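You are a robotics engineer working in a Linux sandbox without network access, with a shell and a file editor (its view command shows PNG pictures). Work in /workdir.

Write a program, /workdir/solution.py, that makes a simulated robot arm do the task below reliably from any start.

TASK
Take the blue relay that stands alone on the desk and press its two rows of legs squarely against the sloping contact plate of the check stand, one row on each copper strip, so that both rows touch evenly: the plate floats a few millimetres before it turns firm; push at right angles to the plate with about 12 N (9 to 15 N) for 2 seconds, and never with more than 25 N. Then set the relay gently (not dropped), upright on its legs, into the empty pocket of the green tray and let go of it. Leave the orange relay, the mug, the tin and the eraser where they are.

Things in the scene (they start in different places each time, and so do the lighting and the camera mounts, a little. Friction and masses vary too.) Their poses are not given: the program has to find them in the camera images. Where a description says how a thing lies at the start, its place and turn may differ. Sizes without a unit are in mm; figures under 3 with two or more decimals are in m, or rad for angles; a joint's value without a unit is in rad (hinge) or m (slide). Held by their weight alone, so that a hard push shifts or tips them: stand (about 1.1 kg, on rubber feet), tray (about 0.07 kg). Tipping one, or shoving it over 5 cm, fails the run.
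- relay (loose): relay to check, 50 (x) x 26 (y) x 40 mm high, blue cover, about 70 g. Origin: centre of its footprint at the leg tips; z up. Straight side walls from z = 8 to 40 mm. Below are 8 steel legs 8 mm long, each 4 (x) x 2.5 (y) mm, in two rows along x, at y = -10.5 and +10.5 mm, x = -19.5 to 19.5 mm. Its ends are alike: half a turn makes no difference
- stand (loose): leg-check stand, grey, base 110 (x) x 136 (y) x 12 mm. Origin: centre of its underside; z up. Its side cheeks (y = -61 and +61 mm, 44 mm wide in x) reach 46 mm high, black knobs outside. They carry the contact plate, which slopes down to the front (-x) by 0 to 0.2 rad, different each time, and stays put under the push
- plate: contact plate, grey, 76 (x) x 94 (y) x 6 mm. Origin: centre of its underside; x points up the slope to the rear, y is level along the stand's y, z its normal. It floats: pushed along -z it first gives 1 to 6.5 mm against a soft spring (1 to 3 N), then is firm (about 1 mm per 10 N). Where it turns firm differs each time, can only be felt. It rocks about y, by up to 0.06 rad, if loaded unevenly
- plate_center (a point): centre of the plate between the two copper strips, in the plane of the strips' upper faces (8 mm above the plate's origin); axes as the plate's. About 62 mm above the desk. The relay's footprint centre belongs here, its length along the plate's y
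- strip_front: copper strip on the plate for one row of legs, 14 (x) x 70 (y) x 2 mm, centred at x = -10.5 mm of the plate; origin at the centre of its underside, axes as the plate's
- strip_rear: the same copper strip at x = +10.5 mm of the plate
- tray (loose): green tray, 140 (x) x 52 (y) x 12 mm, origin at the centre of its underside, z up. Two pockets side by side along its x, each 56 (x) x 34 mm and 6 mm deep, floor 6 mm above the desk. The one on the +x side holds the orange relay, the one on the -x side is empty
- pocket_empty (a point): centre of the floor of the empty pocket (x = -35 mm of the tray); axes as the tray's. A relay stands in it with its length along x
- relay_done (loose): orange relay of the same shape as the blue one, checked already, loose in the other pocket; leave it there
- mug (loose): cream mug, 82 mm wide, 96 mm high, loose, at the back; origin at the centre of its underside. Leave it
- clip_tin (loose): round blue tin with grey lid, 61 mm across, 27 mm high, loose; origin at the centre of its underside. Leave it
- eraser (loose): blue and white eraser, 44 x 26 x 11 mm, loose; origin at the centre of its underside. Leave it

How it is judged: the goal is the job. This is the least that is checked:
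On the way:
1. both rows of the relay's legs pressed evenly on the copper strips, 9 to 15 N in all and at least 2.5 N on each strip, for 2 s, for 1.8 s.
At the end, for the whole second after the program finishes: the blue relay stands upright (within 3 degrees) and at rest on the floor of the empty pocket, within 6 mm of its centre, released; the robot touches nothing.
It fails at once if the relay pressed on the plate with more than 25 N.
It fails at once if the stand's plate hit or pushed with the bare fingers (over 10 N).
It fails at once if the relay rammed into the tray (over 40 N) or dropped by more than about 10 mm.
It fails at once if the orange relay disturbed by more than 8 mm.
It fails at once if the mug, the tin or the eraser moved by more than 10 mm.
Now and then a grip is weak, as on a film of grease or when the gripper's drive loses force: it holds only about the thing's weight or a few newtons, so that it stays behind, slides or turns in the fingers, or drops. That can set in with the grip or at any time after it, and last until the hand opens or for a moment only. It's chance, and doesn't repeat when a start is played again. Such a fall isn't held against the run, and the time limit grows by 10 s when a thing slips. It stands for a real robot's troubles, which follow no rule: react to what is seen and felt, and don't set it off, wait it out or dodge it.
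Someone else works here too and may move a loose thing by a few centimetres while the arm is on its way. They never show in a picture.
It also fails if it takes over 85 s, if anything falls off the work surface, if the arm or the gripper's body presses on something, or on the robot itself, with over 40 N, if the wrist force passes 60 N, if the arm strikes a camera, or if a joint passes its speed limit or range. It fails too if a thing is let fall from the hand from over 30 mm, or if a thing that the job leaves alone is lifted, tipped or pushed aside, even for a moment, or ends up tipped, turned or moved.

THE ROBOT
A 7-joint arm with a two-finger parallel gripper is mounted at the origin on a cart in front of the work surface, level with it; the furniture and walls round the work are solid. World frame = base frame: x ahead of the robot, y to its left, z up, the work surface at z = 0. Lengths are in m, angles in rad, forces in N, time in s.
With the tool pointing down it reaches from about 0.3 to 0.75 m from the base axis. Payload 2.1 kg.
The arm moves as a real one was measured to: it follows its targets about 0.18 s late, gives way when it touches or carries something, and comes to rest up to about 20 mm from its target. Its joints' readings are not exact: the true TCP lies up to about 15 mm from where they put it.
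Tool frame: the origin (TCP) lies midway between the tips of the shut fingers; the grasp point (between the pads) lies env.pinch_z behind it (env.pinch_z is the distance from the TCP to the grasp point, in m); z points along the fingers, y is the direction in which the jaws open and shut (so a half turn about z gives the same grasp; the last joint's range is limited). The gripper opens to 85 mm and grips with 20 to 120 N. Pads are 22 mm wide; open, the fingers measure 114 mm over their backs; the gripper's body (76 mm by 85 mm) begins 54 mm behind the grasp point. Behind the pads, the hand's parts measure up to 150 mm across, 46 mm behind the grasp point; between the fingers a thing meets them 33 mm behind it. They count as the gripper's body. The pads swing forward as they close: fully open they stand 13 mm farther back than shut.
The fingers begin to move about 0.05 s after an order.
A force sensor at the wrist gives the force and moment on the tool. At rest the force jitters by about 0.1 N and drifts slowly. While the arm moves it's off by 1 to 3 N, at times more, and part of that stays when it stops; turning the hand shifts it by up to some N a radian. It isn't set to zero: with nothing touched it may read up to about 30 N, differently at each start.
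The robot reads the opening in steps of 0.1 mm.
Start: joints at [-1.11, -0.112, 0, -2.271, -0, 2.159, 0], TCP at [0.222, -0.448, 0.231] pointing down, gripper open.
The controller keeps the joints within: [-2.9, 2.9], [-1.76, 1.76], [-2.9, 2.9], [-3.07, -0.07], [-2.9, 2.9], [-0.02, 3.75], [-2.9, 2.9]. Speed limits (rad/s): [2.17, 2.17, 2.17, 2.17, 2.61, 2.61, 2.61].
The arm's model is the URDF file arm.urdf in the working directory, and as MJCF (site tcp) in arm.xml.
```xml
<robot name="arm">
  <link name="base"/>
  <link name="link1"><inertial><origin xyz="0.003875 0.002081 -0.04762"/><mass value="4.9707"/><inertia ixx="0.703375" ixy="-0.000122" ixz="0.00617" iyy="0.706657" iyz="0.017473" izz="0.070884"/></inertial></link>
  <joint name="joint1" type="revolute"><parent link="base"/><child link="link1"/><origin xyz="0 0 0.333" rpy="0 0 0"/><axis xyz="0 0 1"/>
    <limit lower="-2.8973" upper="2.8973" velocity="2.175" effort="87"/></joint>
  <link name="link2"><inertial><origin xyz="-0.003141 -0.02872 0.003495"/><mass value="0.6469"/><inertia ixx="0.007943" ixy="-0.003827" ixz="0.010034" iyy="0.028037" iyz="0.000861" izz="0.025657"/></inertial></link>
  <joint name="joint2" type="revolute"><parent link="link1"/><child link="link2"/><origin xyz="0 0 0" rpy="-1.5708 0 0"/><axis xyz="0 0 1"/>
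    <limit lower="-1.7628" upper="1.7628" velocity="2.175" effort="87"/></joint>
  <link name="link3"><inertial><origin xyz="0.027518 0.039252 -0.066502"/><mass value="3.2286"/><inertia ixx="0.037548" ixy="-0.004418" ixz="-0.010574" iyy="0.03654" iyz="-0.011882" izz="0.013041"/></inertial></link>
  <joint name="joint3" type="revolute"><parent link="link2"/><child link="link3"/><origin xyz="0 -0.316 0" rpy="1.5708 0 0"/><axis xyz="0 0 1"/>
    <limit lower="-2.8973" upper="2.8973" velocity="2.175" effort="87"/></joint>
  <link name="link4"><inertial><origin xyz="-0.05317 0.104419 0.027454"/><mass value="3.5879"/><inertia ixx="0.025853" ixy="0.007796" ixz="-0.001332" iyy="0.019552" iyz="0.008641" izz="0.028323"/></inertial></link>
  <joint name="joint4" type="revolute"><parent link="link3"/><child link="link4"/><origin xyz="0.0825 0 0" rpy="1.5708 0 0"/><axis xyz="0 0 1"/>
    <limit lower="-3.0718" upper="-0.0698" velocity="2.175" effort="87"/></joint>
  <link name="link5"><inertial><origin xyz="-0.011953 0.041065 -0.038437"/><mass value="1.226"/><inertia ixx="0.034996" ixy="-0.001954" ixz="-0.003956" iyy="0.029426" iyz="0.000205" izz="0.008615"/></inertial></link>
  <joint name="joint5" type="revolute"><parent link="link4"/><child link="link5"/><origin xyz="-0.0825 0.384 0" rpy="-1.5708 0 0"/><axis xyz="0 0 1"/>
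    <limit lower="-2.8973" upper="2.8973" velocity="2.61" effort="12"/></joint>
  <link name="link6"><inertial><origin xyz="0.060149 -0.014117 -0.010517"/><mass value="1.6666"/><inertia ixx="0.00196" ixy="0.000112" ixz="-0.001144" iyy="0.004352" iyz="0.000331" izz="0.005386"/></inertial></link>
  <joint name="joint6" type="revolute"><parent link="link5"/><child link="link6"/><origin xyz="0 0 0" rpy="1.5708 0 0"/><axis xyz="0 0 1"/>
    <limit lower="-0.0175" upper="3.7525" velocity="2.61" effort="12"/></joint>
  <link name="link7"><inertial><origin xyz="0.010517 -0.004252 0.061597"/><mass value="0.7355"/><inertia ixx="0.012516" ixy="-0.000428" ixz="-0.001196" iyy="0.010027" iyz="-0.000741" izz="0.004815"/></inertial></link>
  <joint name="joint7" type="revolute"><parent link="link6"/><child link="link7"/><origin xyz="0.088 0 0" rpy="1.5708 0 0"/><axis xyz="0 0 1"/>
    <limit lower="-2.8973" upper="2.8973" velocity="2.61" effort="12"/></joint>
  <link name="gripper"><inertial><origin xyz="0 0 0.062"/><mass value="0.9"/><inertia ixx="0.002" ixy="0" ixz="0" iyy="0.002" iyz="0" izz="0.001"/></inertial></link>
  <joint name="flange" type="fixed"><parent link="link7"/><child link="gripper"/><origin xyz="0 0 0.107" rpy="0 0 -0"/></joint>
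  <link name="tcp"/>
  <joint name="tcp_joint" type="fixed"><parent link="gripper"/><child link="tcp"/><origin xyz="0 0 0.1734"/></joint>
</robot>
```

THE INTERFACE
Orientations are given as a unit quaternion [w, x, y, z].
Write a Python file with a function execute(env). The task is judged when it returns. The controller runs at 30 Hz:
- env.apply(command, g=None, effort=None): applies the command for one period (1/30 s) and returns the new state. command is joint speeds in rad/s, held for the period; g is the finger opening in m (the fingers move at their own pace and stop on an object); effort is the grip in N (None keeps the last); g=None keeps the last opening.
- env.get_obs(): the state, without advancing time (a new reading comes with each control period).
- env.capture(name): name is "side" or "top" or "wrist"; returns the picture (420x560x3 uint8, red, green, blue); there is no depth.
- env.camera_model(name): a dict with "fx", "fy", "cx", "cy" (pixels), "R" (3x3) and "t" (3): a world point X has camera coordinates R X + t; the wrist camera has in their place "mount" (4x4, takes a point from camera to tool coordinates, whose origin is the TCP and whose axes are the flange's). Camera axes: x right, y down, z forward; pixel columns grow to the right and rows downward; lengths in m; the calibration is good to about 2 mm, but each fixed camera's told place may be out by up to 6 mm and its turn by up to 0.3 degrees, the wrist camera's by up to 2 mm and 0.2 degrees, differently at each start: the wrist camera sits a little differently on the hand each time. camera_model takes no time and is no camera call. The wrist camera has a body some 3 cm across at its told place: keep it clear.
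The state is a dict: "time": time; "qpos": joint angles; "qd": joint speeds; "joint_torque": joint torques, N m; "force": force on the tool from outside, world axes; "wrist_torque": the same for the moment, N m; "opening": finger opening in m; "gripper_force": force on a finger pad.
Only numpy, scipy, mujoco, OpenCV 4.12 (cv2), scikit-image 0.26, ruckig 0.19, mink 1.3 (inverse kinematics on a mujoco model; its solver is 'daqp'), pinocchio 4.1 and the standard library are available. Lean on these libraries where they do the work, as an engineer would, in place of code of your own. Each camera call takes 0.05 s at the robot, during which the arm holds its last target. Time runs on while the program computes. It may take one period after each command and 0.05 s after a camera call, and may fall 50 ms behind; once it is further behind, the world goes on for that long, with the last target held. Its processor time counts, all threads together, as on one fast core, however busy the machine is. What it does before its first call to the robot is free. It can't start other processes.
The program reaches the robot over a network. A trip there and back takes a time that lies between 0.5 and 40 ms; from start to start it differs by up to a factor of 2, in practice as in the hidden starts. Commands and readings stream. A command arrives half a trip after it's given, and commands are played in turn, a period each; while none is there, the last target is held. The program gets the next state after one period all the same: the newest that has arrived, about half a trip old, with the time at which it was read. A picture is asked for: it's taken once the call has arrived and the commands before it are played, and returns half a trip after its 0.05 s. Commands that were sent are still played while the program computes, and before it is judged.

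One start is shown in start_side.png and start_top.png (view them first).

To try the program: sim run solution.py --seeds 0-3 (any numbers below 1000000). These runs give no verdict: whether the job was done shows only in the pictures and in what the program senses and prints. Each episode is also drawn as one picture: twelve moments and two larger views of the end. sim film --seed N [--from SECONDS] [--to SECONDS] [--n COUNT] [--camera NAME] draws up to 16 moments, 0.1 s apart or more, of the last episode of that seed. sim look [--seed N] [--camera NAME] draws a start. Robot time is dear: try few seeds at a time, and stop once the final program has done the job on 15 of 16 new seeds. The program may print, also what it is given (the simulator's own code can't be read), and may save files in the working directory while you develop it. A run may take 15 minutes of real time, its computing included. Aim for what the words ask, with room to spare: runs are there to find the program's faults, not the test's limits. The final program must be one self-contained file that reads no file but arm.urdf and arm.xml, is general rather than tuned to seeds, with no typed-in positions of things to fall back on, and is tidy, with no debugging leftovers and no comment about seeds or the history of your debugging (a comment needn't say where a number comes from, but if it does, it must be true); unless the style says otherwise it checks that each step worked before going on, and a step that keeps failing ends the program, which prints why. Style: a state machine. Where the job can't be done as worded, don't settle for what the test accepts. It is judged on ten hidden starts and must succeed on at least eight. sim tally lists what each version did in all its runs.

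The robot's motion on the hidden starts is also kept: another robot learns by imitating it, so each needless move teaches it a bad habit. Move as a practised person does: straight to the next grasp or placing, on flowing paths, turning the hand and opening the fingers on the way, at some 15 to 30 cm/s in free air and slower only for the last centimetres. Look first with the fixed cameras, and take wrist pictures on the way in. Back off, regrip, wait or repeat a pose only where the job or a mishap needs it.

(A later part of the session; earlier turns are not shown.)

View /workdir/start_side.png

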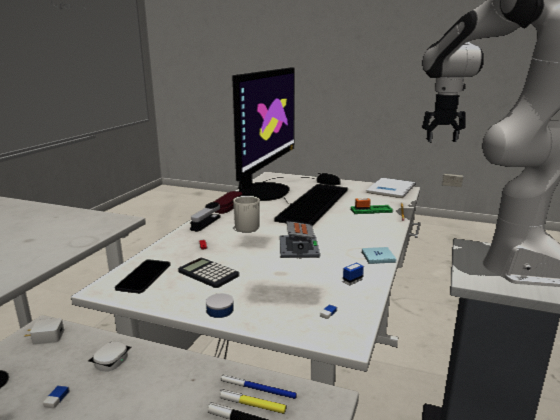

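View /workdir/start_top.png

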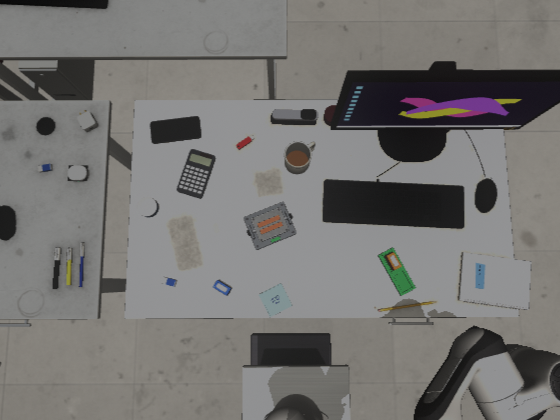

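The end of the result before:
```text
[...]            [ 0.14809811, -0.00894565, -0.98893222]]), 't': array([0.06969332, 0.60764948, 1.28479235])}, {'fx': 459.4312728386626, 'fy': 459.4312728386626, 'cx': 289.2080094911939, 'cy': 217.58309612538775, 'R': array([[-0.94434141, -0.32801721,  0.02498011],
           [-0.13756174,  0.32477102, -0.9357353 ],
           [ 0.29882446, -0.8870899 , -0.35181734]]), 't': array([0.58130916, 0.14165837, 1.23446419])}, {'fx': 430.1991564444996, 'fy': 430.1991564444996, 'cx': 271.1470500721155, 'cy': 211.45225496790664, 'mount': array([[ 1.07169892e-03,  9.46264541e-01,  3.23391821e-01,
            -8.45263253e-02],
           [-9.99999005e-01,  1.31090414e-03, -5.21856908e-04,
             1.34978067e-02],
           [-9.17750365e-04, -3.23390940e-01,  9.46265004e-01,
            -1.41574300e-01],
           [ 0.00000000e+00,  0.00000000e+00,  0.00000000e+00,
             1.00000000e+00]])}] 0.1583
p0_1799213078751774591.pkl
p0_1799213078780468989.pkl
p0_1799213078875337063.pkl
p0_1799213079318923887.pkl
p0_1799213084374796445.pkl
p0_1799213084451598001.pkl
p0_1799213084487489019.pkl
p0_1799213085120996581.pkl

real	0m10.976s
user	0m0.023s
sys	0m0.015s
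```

```bash
cd /workdir; cat > v0.py <<'E'
import pickle,glob,cv2,numpy as np
T=[];S=[]
for f in sorted(glob.glob('d/p0*')):
    D=pickle.load(open(f,'rb'))
    T.append(cv2.resize(D['top'][0][130:330,130:450],None,fx=2,fy=2,interpolation=cv2.INTER_CUBIC))
    S.append(cv2.resize(D['side'][0][170:330,180:420],None,fx=2.667,fy=2.667,interpolation=cv2.INTER_CUBIC))
for n,L in(('T',T),('S',S)):
    cv2.imwrite('pics/%s.png'%n,np.vstack([np.hstack(L[i:i+2]) for i in range(0,8,2)])[:,:,::-1])
E
python3 v0.py; ls pics; which gcc python3
```

View /workdir/pics/T.png

View /workdir/pics/S.png

```text
S.png
T.png
look_1.png
look_2.png
look_3.png
look_4.png
/bin/python3
which: no gcc in (/usr/local/sbin:/usr/local/bin:/usr/sbin:/usr/bin:/sbin:/bin)
```

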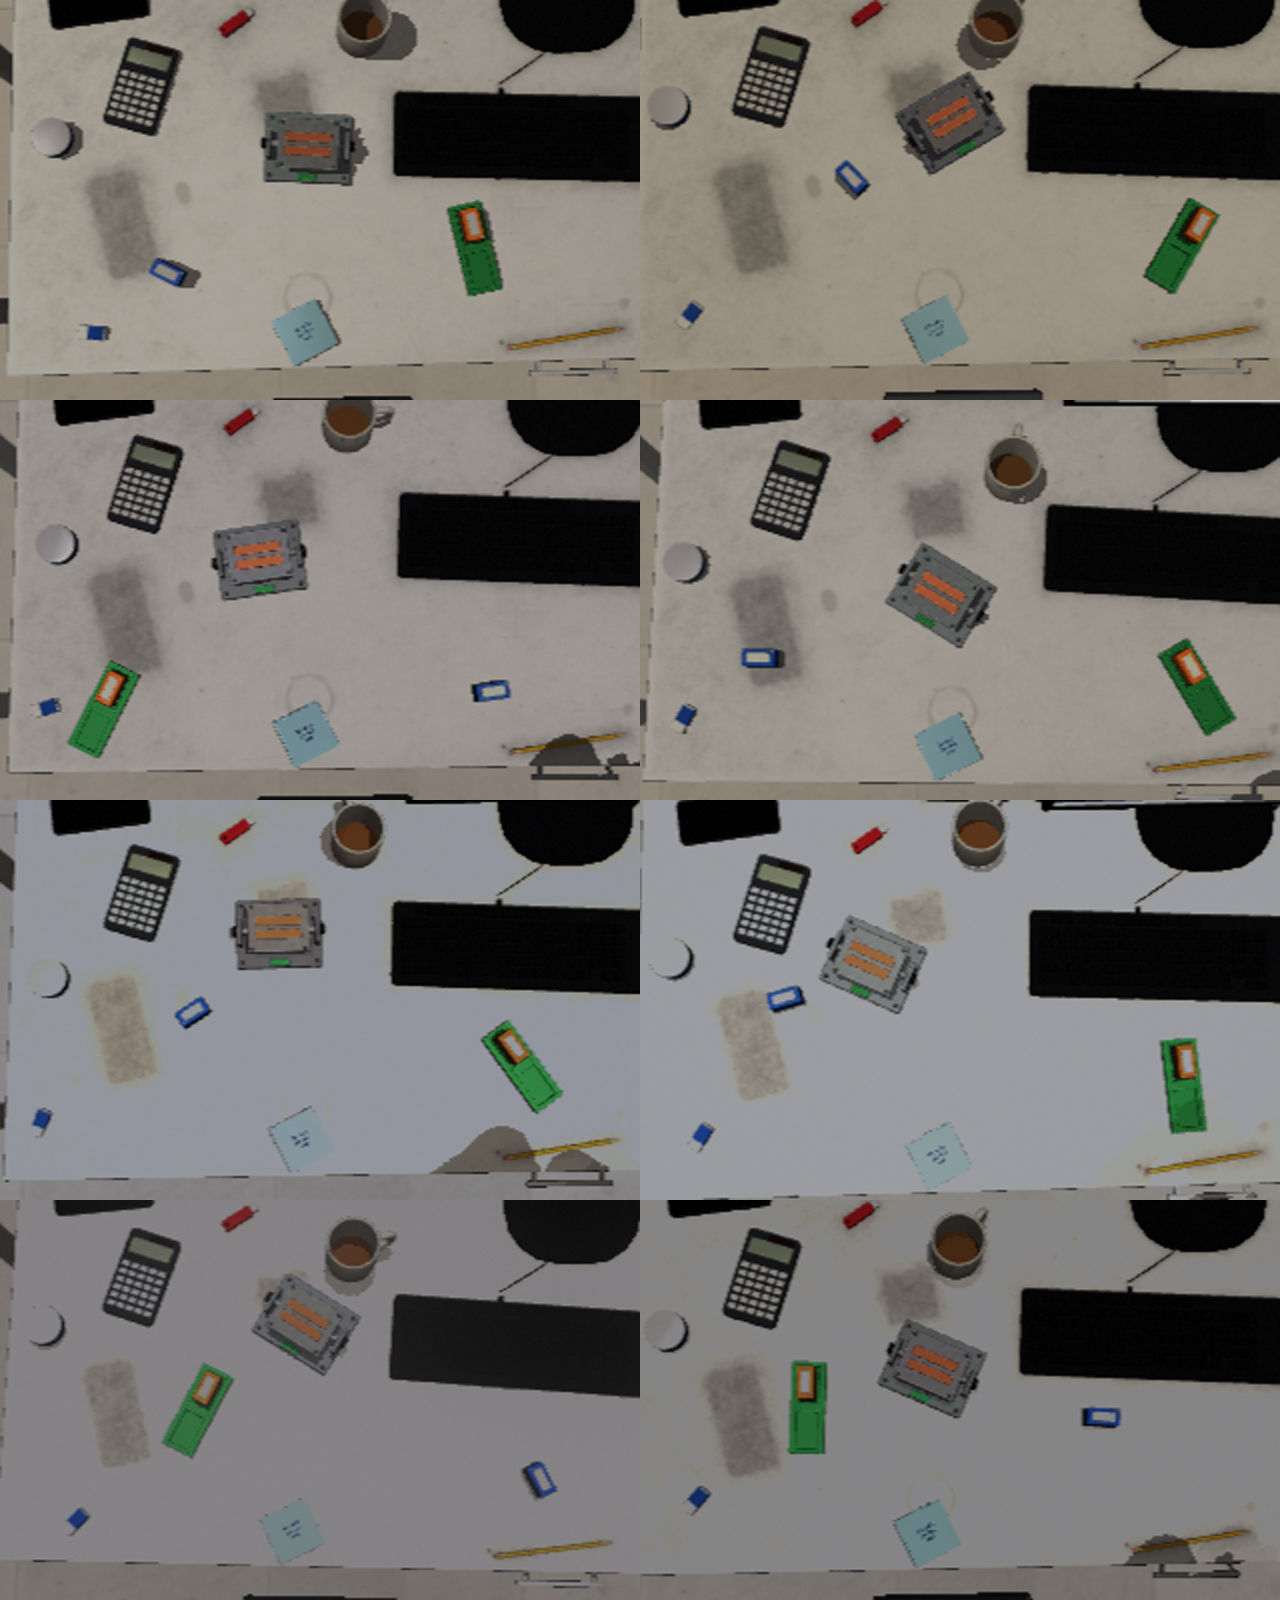

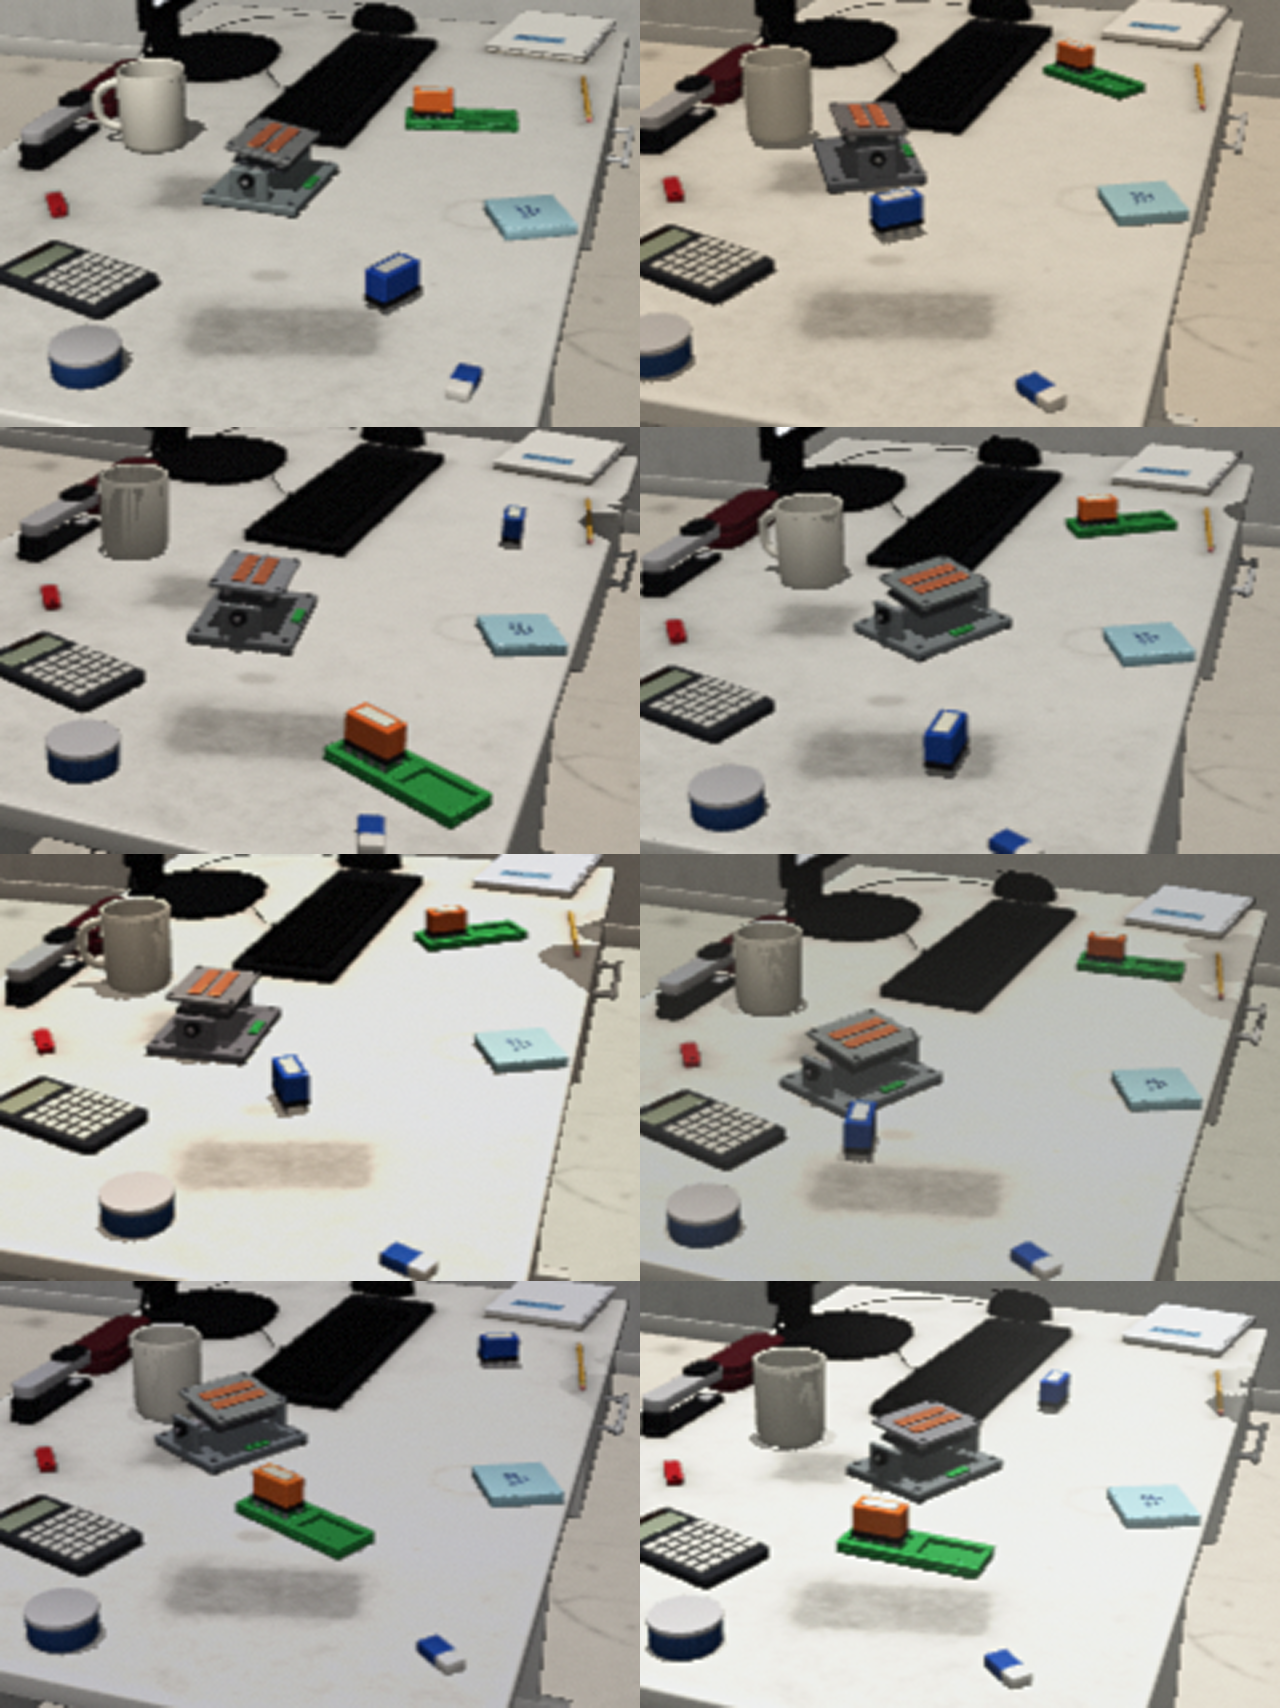

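```bash
cd /workdir; cat > probe1.py <<'E'
import numpy as np, pickle, time, cv2, mujoco, mink, ruckig
from scipy.spatial.transform import Rotation as Rot
DT=1/30
m=mujoco.MjModel.from_xml_path('arm.xml'); cfg=mink.Configuration(m); dd=mujoco.MjData(m)
def fk(q):
    dd.qpos[:]=q; mujoco.mj_kinematics(m,dd); return dd.site_xpos[0].copy(), dd.site_xmat[0].reshape(3,3).copy()
def back(cam,uv,z):
    d=np.c_[(uv[:,0]-cam['cx'])/cam['fx'],(uv[:,1]-cam['cy'])/cam['fy'],np.ones(len(uv))]@cam['R']
    c=-cam['R'].T@cam['t']; return c+d*((z-c[2])/d[:,2])[:,None]
def blobs(img,cam,lo,hi,smin,z,close=3):
    h=cv2.cvtColor(img,cv2.COLOR_RGB2HSV); k=cv2.inRange(h,(lo,smin,30),(hi,255,255))
    k=cv2.morphologyEx(k,cv2.MORPH_CLOSE,np.ones((close,close),np.uint8))
    out=[]
    for c in cv2.findContours(k,cv2.RETR_EXTERNAL,cv2.CHAIN_APPROX_NONE)[0]:
        P=back(cam,c[:,0].astype(float),z)
        (x,y),(a,b),t=cv2.minAreaRect((P[:,:2]*1000).astype(np.float32))
        if a<b:a,b,t=b,a,t+90
        if 300<x<720 and abs(y)<450: out.append((x/1e3,y/1e3,np.radians((t+90)%180-90),a,b))
    return out
def best(L,a,b): return min(L,key=lambda r:abs(r[3]-a)+abs(r[4]-b))
def execute(env):
    LOG=[];IM=[]
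    o=env.get_obs()
    cams={n:env.camera_model(n) for n in('top','side','wrist')}
    top=env.capture('top'); side=env.capture('side')
    r=best(blobs(top,cams['top'],103,125,110,.035),50,26); t=best(blobs(top,cams['top'],50,80,100,.012),138,50); s=best(blobs(top,cams['top'],3,18,90,.062,5),68,33)
    print(r,t,s)
    qt=o['qpos'].copy(); cfg.update(qt)
    task=mink.FrameTask('tcp','site',1,1); post=mink.PostureTask(m,1e-2); post.set_target(np.array([0,0,0,-2.2,0,2.2,0]))
    post.set_cost(np.array([0,0,3e-2,0,0,0,0]))
    p,R=fk(qt); otg=ruckig.Ruckig(4,DT); i=ruckig.InputParameter(4); out=ruckig.OutputParameter(4)
    i.current_position=[*p,np.arctan2(R[1,0],R[0,0])]; i.max_velocity=[.25,.25,.2,1.3]; i.max_acceleration=[.8,.8,.8,4]; i.max_jerk=[5,5,5,25]
    def step(v):
        nonlocal qt
        o=env.apply(v,g=0.06); qt=qt+v*DT; LOG.append(dict(o,qt=qt.copy()))
    def snap(tag):
        a=env.get_obs(); im=env.capture('wrist'); IM.append((tag,im,a,env.get_obs()))
    def go(x,tag,every=0,wait=30):
        i.target_position=list(x);n=0
        while True:
            res=otg.update(i,out); out.pass_to_input(i); c=out.new_position
            task.set_target(mink.SE3.from_rotation_and_translation(mink.SO3.from_matrix(Rot.from_euler('xz',[np.pi,c[3]]).as_matrix()),np.array(c[:3])))
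            for _ in range(2): cfg.integrate_inplace(mink.solve_ik(cfg,[task,post],DT,'daqp',1e-6),DT)
            step((cfg.q-qt)/DT); n+=1
            if every and n%every==0: snap(tag+'_mv')
            if res!=ruckig.Result.Working: break
        for _ in range(wait): step(np.zeros(7))
        snap(tag); print(tag,np.round((fk(LOG[-1]['qpos'])[0]-x[:3])*1e3,1),LOG[-1]['time'],LOG[-1]['force'])
    go([r[0],r[1],.15,r[2]],'relay'); go([r[0],r[1],.075,r[2]],'relay',4)
    go([r[0],r[1],.17,r[2]],'relay',wait=0)
    go([s[0],s[1],.17,s[2]],'stand',6); go([s[0],s[1],.11,s[2]],'stand')
    for d in (.002,.004,.006,.004,.002,0): go([s[0]+d,s[1]+d,.11+d,s[2]],'small',wait=15)
    go([s[0],s[1],.16,s[2]],'stand',wait=0)
    go([t[0]-.035*np.cos(t[2]),t[1]-.035*np.sin(t[2]),.15,t[2]],'tray');go([t[0]-.035*np.cos(t[2]),t[1]-.035*np.sin(t[2]),.08,t[2]],'tray')
    pickle.dump(dict(LOG=LOG,IM=IM,cams=cams,top=top,side=side,r=r,s=s,t=t),open('d/p1_%d.pkl'%(r[0]*1e4),'wb'))
E
time sim run probe1.py --seeds 0-2; ls d pics
```

```text
seed 0: ran (25.91 s)
  peaks (forces smoothed over 0.04 s; joint_speed as a share of its limit): {'wrist_N': 1.49, 'joint_speed': 0.54}
  printed:
    (0.4785462646484375, 0.3429601745605469, np.float64(-1.5680430689365603), 51.353179931640625, 23.887086868286133) (0.43915887451171876, -0.316984619140625, np.float64(0.5204994220111783), 139.5922393798828, 51.89564514160156) (0.5758276977539063, 0.07353561401367187, np.float64(1.0308407486764672), 71.01425170898438, 35.870399475097656)
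    relay [-2.   0.1 -5.7] 4.7417 [ 5.48639909  3.11859691 -7.75066117]
    relay [-1.7  0.4 -4.3] 6.9083 [ 5.48094273  3.17703741 -7.99265578]
    relay [  1.8   2.9 -10.1] 7.8667 [ 5.92013341  3.18084766 -5.8447881 ]
    stand [-5.1  1.1 -3.7] 12.0583 [-7.12234541 -6.56470021 -7.61235217]
    stand [-1.3  1.5 -6.1] 13.8417 [-7.16192999 -6.82839739 -7.3157169 ]
    small [-3.2 -0.5 -8. ] 14.6667 [-7.23761976 -6.94871355 -7.08367842]
    small [-2.3 -0.6 -7.6] 15.4833 [-7.5331901  -6.83331226 -7.34814781]
    small [-1.7 -0.6 -7.2] 16.3 [-7.16033924 -6.9160127  -7.74835577]
    small [ 0.3  1.4 -5.2] 17.125 [-7.23594831 -6.84158023 -7.51048467]
    small [ 2.3  3.4 -3.2] 17.9417 [-7.3512616  -6.85558768 -7.55519523]
    small [ 2.   4.7 -3.1] 18.7583 [-7.18344662 -6.79802245 -7.28530495]
    stand [  2.8   4.9 -15.1] 19.5167 [-7.02737744 -7.10015969 -6.23699602]
    tray [-6.4  4.7 -2.1] 22.7 [-7.59458072 -2.34603188 -7.38176311]
    tray [-2.7  1.5 -5.9] 24.5583 [-7.72368256 -2.6135211  -7.40801234]
seed 1: ran (24.21 s, 0.05 s of it while the program computed)
  peaks (forces smoothed over 0.04 s; joint_speed as a share of its limit): {'wrist_N': 1.79, 'joint_speed': 0.41}
  printed:
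    (0.5705651245117187, 0.18892048645019532, np.float64(0.7116409849013222), 48.371604919433594, 24.477670669555664) (0.4605833740234375, -0.30982391357421873, np.float64(-0.5663876516745475), 138.75750732421875, 50.90116500854492) (0.6555985717773437, 0.036789566040039065, np.float64(-1.0540917761790267), 71.49966430664062, 35.999168395996094)
    relay [-2.   3.4 -5.3] 4.1417 [ 0.78732203  4.90989413 -1.88523882]
    relay [-1.7  3.6 -4. ] 6.3083 [ 0.93674427  4.55607312 -1.4700724 ]
    relay [ 2.3  4.8 -9.4] 7.2583 [ 0.67839301  4.12574293 -0.72082295]
    stand [-2.3 -0.  -4. ] 10.65 [ 0.91206354 -3.71852714 -1.69891626]
    stand [-0.9  0.  -6.7] 12.4333 [ 1.0999664  -4.08451898 -1.91920809]
    small [-2.4 -2.  -8.3] 13.25 [ 1.10256806 -3.90683314 -1.83071711]
    small [-1.7 -2.1 -7.6] 14.075 [ 1.15601561 -3.5031305  -2.01721774]
    small [-1.2 -2.  -7.1] 14.8917 [ 1.10117185 -3.74039302 -2.16989602]
    small [ 0.8 -0.  -5.1] 15.7083 [ 0.75907178 -3.68583674 -2.03707388]
    small [ 2.8  2.  -3.1] 16.525 [ 0.95262828 -3.81952265 -2.14975632]
    small [ 2.8  2.4 -3.2] 17.35 [ 1.03379205 -3.76668345 -2.05439918]
    stand [  3.5   2.5 -14.3] 18.1 [ 1.84144184 -3.77824155 -0.86102345]
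    tray [ 3.  -2.1 -5.7] 20.95 [ 2.50260847 -2.20363475 -2.1401161 ]
    tray [-2.2  1.4 -5.2] 22.8083 [ 2.59971916 -1.82123527 -1.8300475 ]
seed 2: ran (23.57 s)
  peaks (forces smoothed over 0.04 s; joint_speed as a share of its limit): {'wrist_N': 1.84, 'joint_speed': 0.34}; upsets: ['relay was moved 19 mm at 3.0 s']
  printed:
    (0.44686422729492187, 0.26732476806640626, np.float64(1.0852458007954235), 48.187171936035156, 24.238269805908203) (0.47101473999023435, -0.20587535095214843, np.float64(0.18689363785914268), 138.6634063720703, 51.961029052734375) (0.6340879516601563, 0.04792411804199219, np.float64(1.5402701091159723), 70.13609313964844, 34.02091598510742)
    relay [-4.6  0.4 -4.4] 4.4417 [-2.25518861  1.25719489 -6.40317376]
    relay [-2.1  2.1 -3.3] 6.6167 [-2.33092042  1.19093574 -6.12180247]
    relay [  2.1   4.5 -10.5] 7.5667 [-1.88083563  1.34640368 -4.44874672]
    stand [-2.5  0.3 -4.7] 10.3167 [-3.23942007  1.03061197 -6.52682348]
    stand [-1.5  0.3 -6.7] 12.1 [-3.00858712  0.88363308 -6.12483666]
    small [-3.2 -0.4 -8.5] 12.925 [-3.19381701  0.85317263 -6.19539599]
    small [-2.5 -0.3 -7.9] 13.7417 [-3.31934796  0.82968336 -6.44071965]
    small [-1.9 -0.4 -7.4] 14.5583 [-2.98961775  0.85628475 -6.57869266]
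    small [ 0.1  1.6 -5.4] 15.3833 [-3.2203427   1.18346645 -6.51534948]
    small [ 2.1  3.6 -3.4] 16.2 [-3.29432546  1.20014633 -6.25972288]
    small [ 2.   4.3 -3.4] 17.025 [-3.18128231  0.84966232 -6.4089762 ]
    stand [  2.7   4.4 -14.8] 17.775 [-3.44791162  0.50915733 -6.37634082]
    tray [ 1.7 -3.3 -5.5] 20.3667 [-0.84501821  0.80818937 -6.42068825]
    tray [-3.9 -0.8 -4.9] 22.2167 [-0.32447483  0.8361353  -6.27468681]
seed 0 drawn, picture: /workdir/pics/film_11_0.png
seed 1 drawn, picture: /workdir/pics/film_11_1.png
seed 2 drawn, picture: /workdir/pics/film_11_2.png
3 run
d:
p0_1799213078751774591.pkl
p0_1799213078780468989.pkl
p0_1799213078875337063.pkl
p0_1799213079318923887.pkl
p0_1799213084374796445.pkl
p0_1799213084451598001.pkl
p0_1799213084487489019.pkl
p0_1799213085120996581.pkl
p1_4468.pkl
p1_4785.pkl
p1_5705.pkl

pics:
S.png
T.png
film_11_0.png
film_11_1.png
film_11_2.png
look_1.png
look_2.png
look_3.png
look_4.png

real	0m33.022s
user	0m0.024s
sys	0m0.007s
```

```bash
cd /workdir; cat > v1.py <<'E'
import pickle,glob,cv2,numpy as np
L=[]
for f in sorted(glob.glob('d/p1*')):
    D=pickle.load(open(f,'rb'))
    I=[x for x in D['IM'] if x[0] in('relay','stand','tray')]
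    L.append(np.vstack([I[k][1] for k in (1,3,4,-1)]))
    print([(round(x[2]['time'],3),round(x[3]['time'],3)) for x in D['IM']][:8])
cv2.imwrite('pics/W.png',np.hstack(L)[:,:,::-1])
E
python3 v1.py; python3 -c "import matplotlib"
```

View /workdir/pics/W.png

```text
[(4.442, 4.492), (4.625, 4.683), (4.817, 4.867), (5.0, 5.058), (5.192, 5.242), (5.375, 5.433), (5.567, 5.617), (6.617, 6.667)]
[(4.742, 4.792), (4.925, 4.983), (5.117, 5.167), (5.3, 5.35), (5.483, 5.542), (5.675, 5.725), (5.858, 5.908), (6.908, 6.967)]
[(4.142, 4.192), (4.325, 4.375), (4.508, 4.558), (4.692, 4.75), (4.883, 4.933), (5.067, 5.117), (5.25, 5.308), (6.308, 6.358)]
Traceback (most recent call last):
  File "<string>", line 1, in <module>
    import matplotlib
ModuleNotFoundError: No module named 'matplotlib'
```

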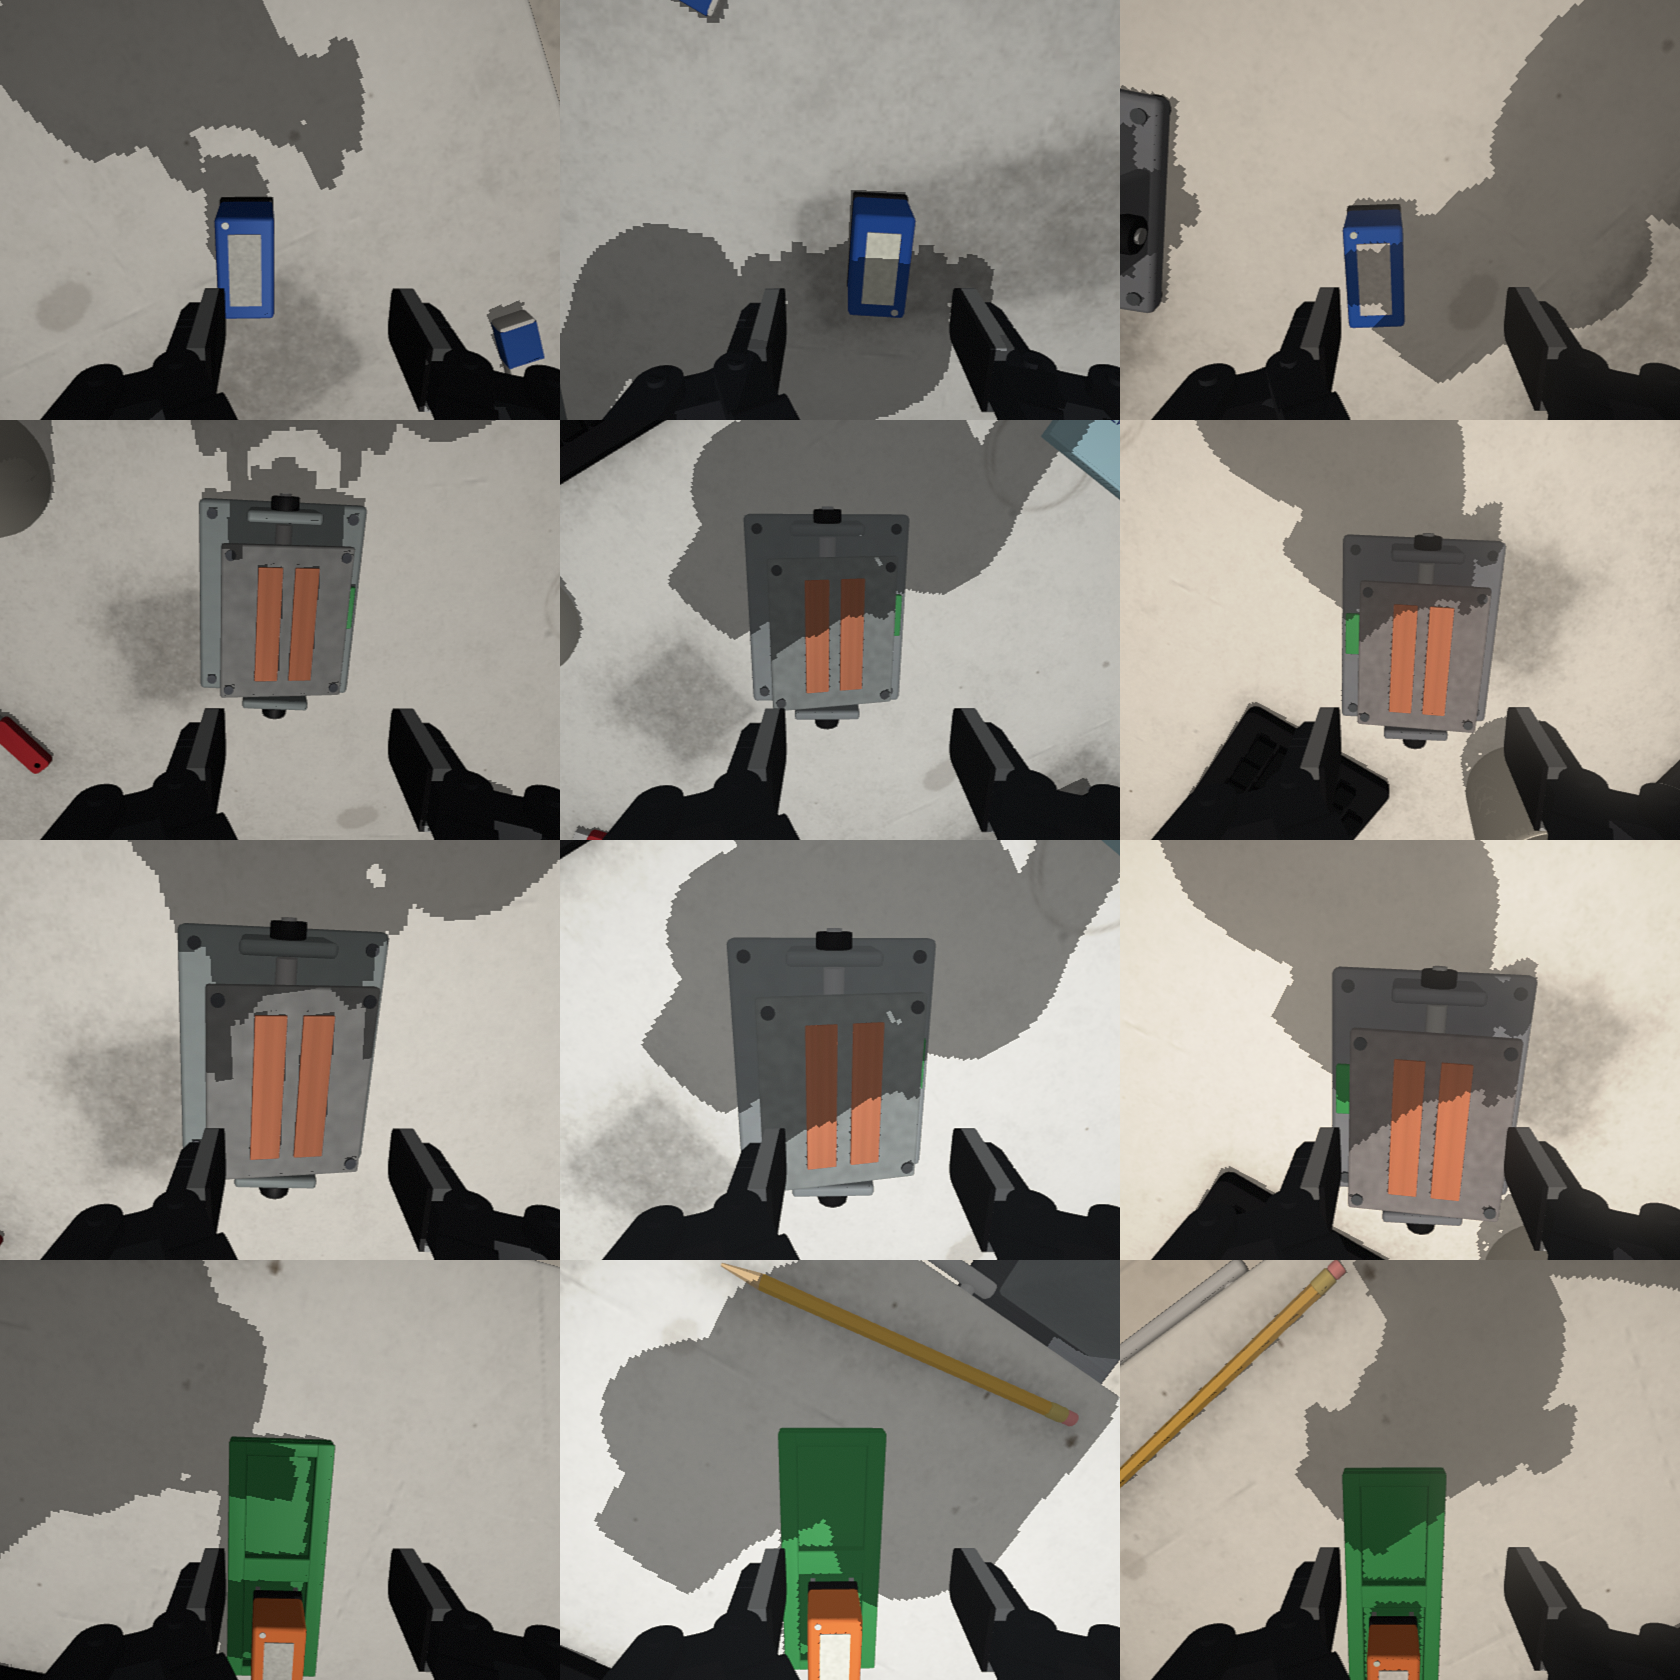

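```bash
cd /workdir; cat > plot.py <<'E'
import cv2,numpy as np
C=[(0,0,220),(0,150,0),(220,0,0),(0,160,200),(180,0,180),(160,160,0),(0,0,0)]
def plot(t,panels,fn,W=1500,H=220):
    out=[]
    t=np.asarray(t)
    for name,Y in panels:
        Y=np.asarray(Y,float).reshape(len(t),-1); im=np.full((H,W,3),255,np.uint8); lo,hi=np.nanmin(Y),np.nanmax(Y); hi+=1e-9
        X=60+(t-t[0])/(t[-1]-t[0])*(W-70); f=lambda y:H-15-(y-lo)/(hi-lo)*(H-30)
        for v in np.linspace(lo,hi,5): cv2.line(im,(60,int(f(v))),(W,int(f(v))),(225,)*3); cv2.putText(im,'%.3g'%v,(0,int(f(v))+4),0,.4,(0,0,0))
        if lo<0<hi: cv2.line(im,(60,int(f(0))),(W,int(f(0))),(120,)*3)
        for s in range(int(t[0])+1,int(t[-1])+1):
            x=int(np.interp(s,t,X)); cv2.line(im,(x,0),(x,H),(225,)*3); cv2.putText(im,str(s),(x,H-2),0,.4,(0,0,0))
        for k in range(Y.shape[1]): cv2.polylines(im,[np.c_[X,f(Y[:,k])].astype(np.int32)],False,C[k%7],1,cv2.LINE_AA)
        cv2.putText(im,name,(70,12),0,.5,(0,0,0)); out.append(im)
    cv2.imwrite(fn,np.vstack(out))
E
cat > v2.py <<'E'
import pickle,glob,cv2,numpy as np
from plot import plot
from probe1 import fk
D=pickle.load(open('d/p1_4785.pkl','rb'));L=D['LOG']
g=lambda k:np.array([l[k] for l in L])
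t=g('time');q=g('qpos');qt=g('qt')
e=q-qt
ql=np.array([np.interp(t-.18,t,qt[:,j]) for j in range(7)]).T
P=np.array([fk(x)[0] for x in q]);Pl=np.array([fk(x)[0] for x in ql])
plot(t,[('vel',np.gradient(qt,t,axis=0)),('q-qt lag mrad',(q-ql)*1e3),('p err',(P-Pl)*1e3),('qd',g('qd')),('F',g('force')),('M',g('wrist_torque'))],'pics/P.png')
for i in range(len(t)):
    if 13.7<t[i]<15.6: print(round(t[i],3),np.round((q[i]-q[i-30])*0+(e[i])*1e3,1),np.round(P[i]*1e3,2))
I=[x for x in D['IM'] if x[0] in('relay','stand','tray')]
cv2.imwrite('pics/Z.png',np.hstack([cv2.resize(I[4][1][130:340,200:400],None,fx=4,fy=4,interpolation=0),cv2.resize(I[1][1][150:360,170:330],None,fx=4,fy=4,interpolation=0)])[:,:,::-1])
E
python3 v2.py
```

View /workdir/pics/P.png

View /workdir/pics/Z.png

```text
13.708 [ 5.4 15.2 -2.3  7.6  0.  -5.3 23.6] [574.53  75.05 103.86]
13.742 [ 5.4 15.2 -2.4  7.6  0.  -5.3 23.7] [574.54  75.05 103.87]
13.775 [ 5.4 15.2 -2.4  7.6  0.  -5.3 23.7] [574.53  75.05 103.85]
13.808 [ 5.4 15.2 -2.3  7.6  0.  -5.3 23.6] [574.54  75.05 103.86]
13.842 [ 5.4 15.2 -2.4  7.6  0.  -5.3 23.6] [574.54  75.05 103.86]
13.933 [ 5.3 15.1 -2.4  7.5  0.  -5.2 23.6] [574.54  75.05 103.86]
13.967 [ 5.  14.9 -2.4  6.4  0.  -4.4 23.3] [574.53  75.05 103.86]
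14.0 [ 4.3 14.4 -2.3  4.2  0.  -2.7 22.6] [574.53  75.06 103.86]
14.033 [ 3.5 13.7 -2.3  1.5  0.  -0.7 21.8] [574.53  75.06 103.86]
14.067 [ 2.8 13.2 -2.4 -0.7  0.   1.1 21. ] [574.53  75.05 103.86]
14.1 [ 2.5 13.  -2.3 -1.8  0.   1.9 20.7] [574.54  75.06 103.86]
14.133 [ 2.4 12.9 -2.4 -1.9  0.   2.  20.7] [574.53  75.05 103.86]
14.167 [ 2.4 12.9 -2.4 -1.9  0.   2.  20.7] [574.54  75.05 103.86]
14.2 [ 2.4 12.9 -2.3 -1.9  0.   2.  20.7] [574.54  75.06 103.87]
14.233 [ 2.4 12.9 -2.3 -1.9  0.   2.  20.7] [574.56  75.06 103.88]
14.267 [ 2.4 12.9 -2.3 -1.8  0.   2.  20.7] [574.58  75.06 103.9 ]
14.3 [ 2.4 12.9 -2.4 -1.8  0.   2.  20.7] [574.6   75.06 103.91]
14.333 [ 2.4 12.9 -2.4 -1.8  0.   2.  20.7] [574.62  75.06 103.93]
14.367 [ 2.4 12.9 -2.4 -1.7  0.   2.  20.7] [574.64  75.06 103.95]
14.4 [ 2.4 12.9 -2.3 -1.7  0.   2.  20.7] [574.64  75.07 103.95]
14.433 [ 2.4 12.9 -2.3 -1.7  0.   2.  20.7] [574.65  75.07 103.95]
14.467 [ 2.4 12.9 -2.4 -1.7  0.   2.  20.7] [574.66  75.07 103.96]
14.5 [ 2.4 12.9 -2.4 -1.7  0.   2.  20.7] [574.66  75.07 103.97]
14.533 [ 2.4 12.9 -2.4 -1.7  0.   2.  20.7] [574.66  75.07 103.96]
14.567 [ 2.4 12.9 -2.3 -1.7  0.   2.  20.7] [574.66  75.07 103.96]
14.6 [ 2.4 12.9 -2.3 -1.7  0.   2.  20.7] [574.66  75.08 103.96]
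14.633 [ 2.4 12.9 -2.4 -1.7  0.   2.  20.7] [574.66  75.07 103.96]
14.667 [ 2.4 12.9 -2.4 -1.7  0.   2.  20.7] [574.66  75.06 103.97]
14.75 [ 2.4 12.9 -2.3 -1.8  0.   2.1 20.6] [574.66  75.07 103.97]
14.783 [ 2.1 12.7 -2.4 -2.9  0.   2.9 20.3] [574.67  75.07 103.97]
14.817 [ 1.4 12.1 -2.3 -5.1  0.   4.6 19.6] [574.67  75.07 103.97]
14.85 [ 0.5 11.5 -2.4 -7.8  0.   6.7 18.8] [574.68  75.07 103.98]
14.883 [ -0.1  10.9  -2.3 -10.    0.    8.4  18.1] [574.73  75.1  104.02]
14.917 [ -0.5  10.7  -2.3 -10.7   0.    9.2  17.8] [574.87  75.15 104.14]
14.95 [ -0.5  10.6  -2.1 -10.4   0.    9.3  17.7] [575.12  75.29 104.35]
14.983 [-0.3 10.6 -2.  -9.6  0.   9.3 17.7] [575.48  75.5  104.66]
15.017 [-0.1 10.6 -1.9 -8.7  0.   9.3 17.7] [575.9   75.75 105.02]
15.05 [ 0.2 10.6 -1.8 -7.8  0.   9.3 17.7] [576.31  76.03 105.38]
15.083 [ 0.5 10.6 -1.8 -7.   0.   9.3 17.7] [576.69  76.29 105.71]
15.117 [ 0.7 10.6 -1.7 -6.4  0.   9.3 17.7] [576.98  76.51 105.97]
15.15 [ 1.  10.6 -1.7 -5.9  0.   9.3 17.7] [577.2   76.7  106.17]
15.183 [ 1.1 10.6 -1.7 -5.6 -0.   9.3 17.7] [577.35  76.83 106.3 ]
15.217 [ 1.3 10.6 -1.6 -5.4  0.   9.3 17.7] [577.44  76.93 106.39]
15.25 [ 1.3 10.6 -1.6 -5.3  0.   9.3 17.7] [577.48  76.97 106.42]
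15.283 [ 1.3 10.6 -1.6 -5.3  0.   9.3 17.7] [577.48  76.98 106.43]
15.317 [ 1.3 10.6 -1.6 -5.3  0.   9.3 17.7] [577.48  76.98 106.43]
15.35 [ 1.3 10.6 -1.6 -5.3  0.   9.3 17.7] [577.49  76.98 106.43]
15.383 [ 1.3 10.6 -1.6 -5.3  0.   9.3 17.7] [577.49  76.98 106.43]
15.417 [ 1.3 10.6 -1.6 -5.3  0.   9.3 17.7] [577.49  76.98 106.43]
15.45 [ 1.3 10.6 -1.6 -5.3  0.   9.3 17.7] [577.48  76.99 106.43]
15.483 [ 1.3 10.6 -1.6 -5.3  0.   9.3 17.7] [577.49  76.98 106.43]
15.567 [ 1.3 10.6 -1.6 -5.4  0.   9.4 17.7] [577.48  76.98 106.43]
```

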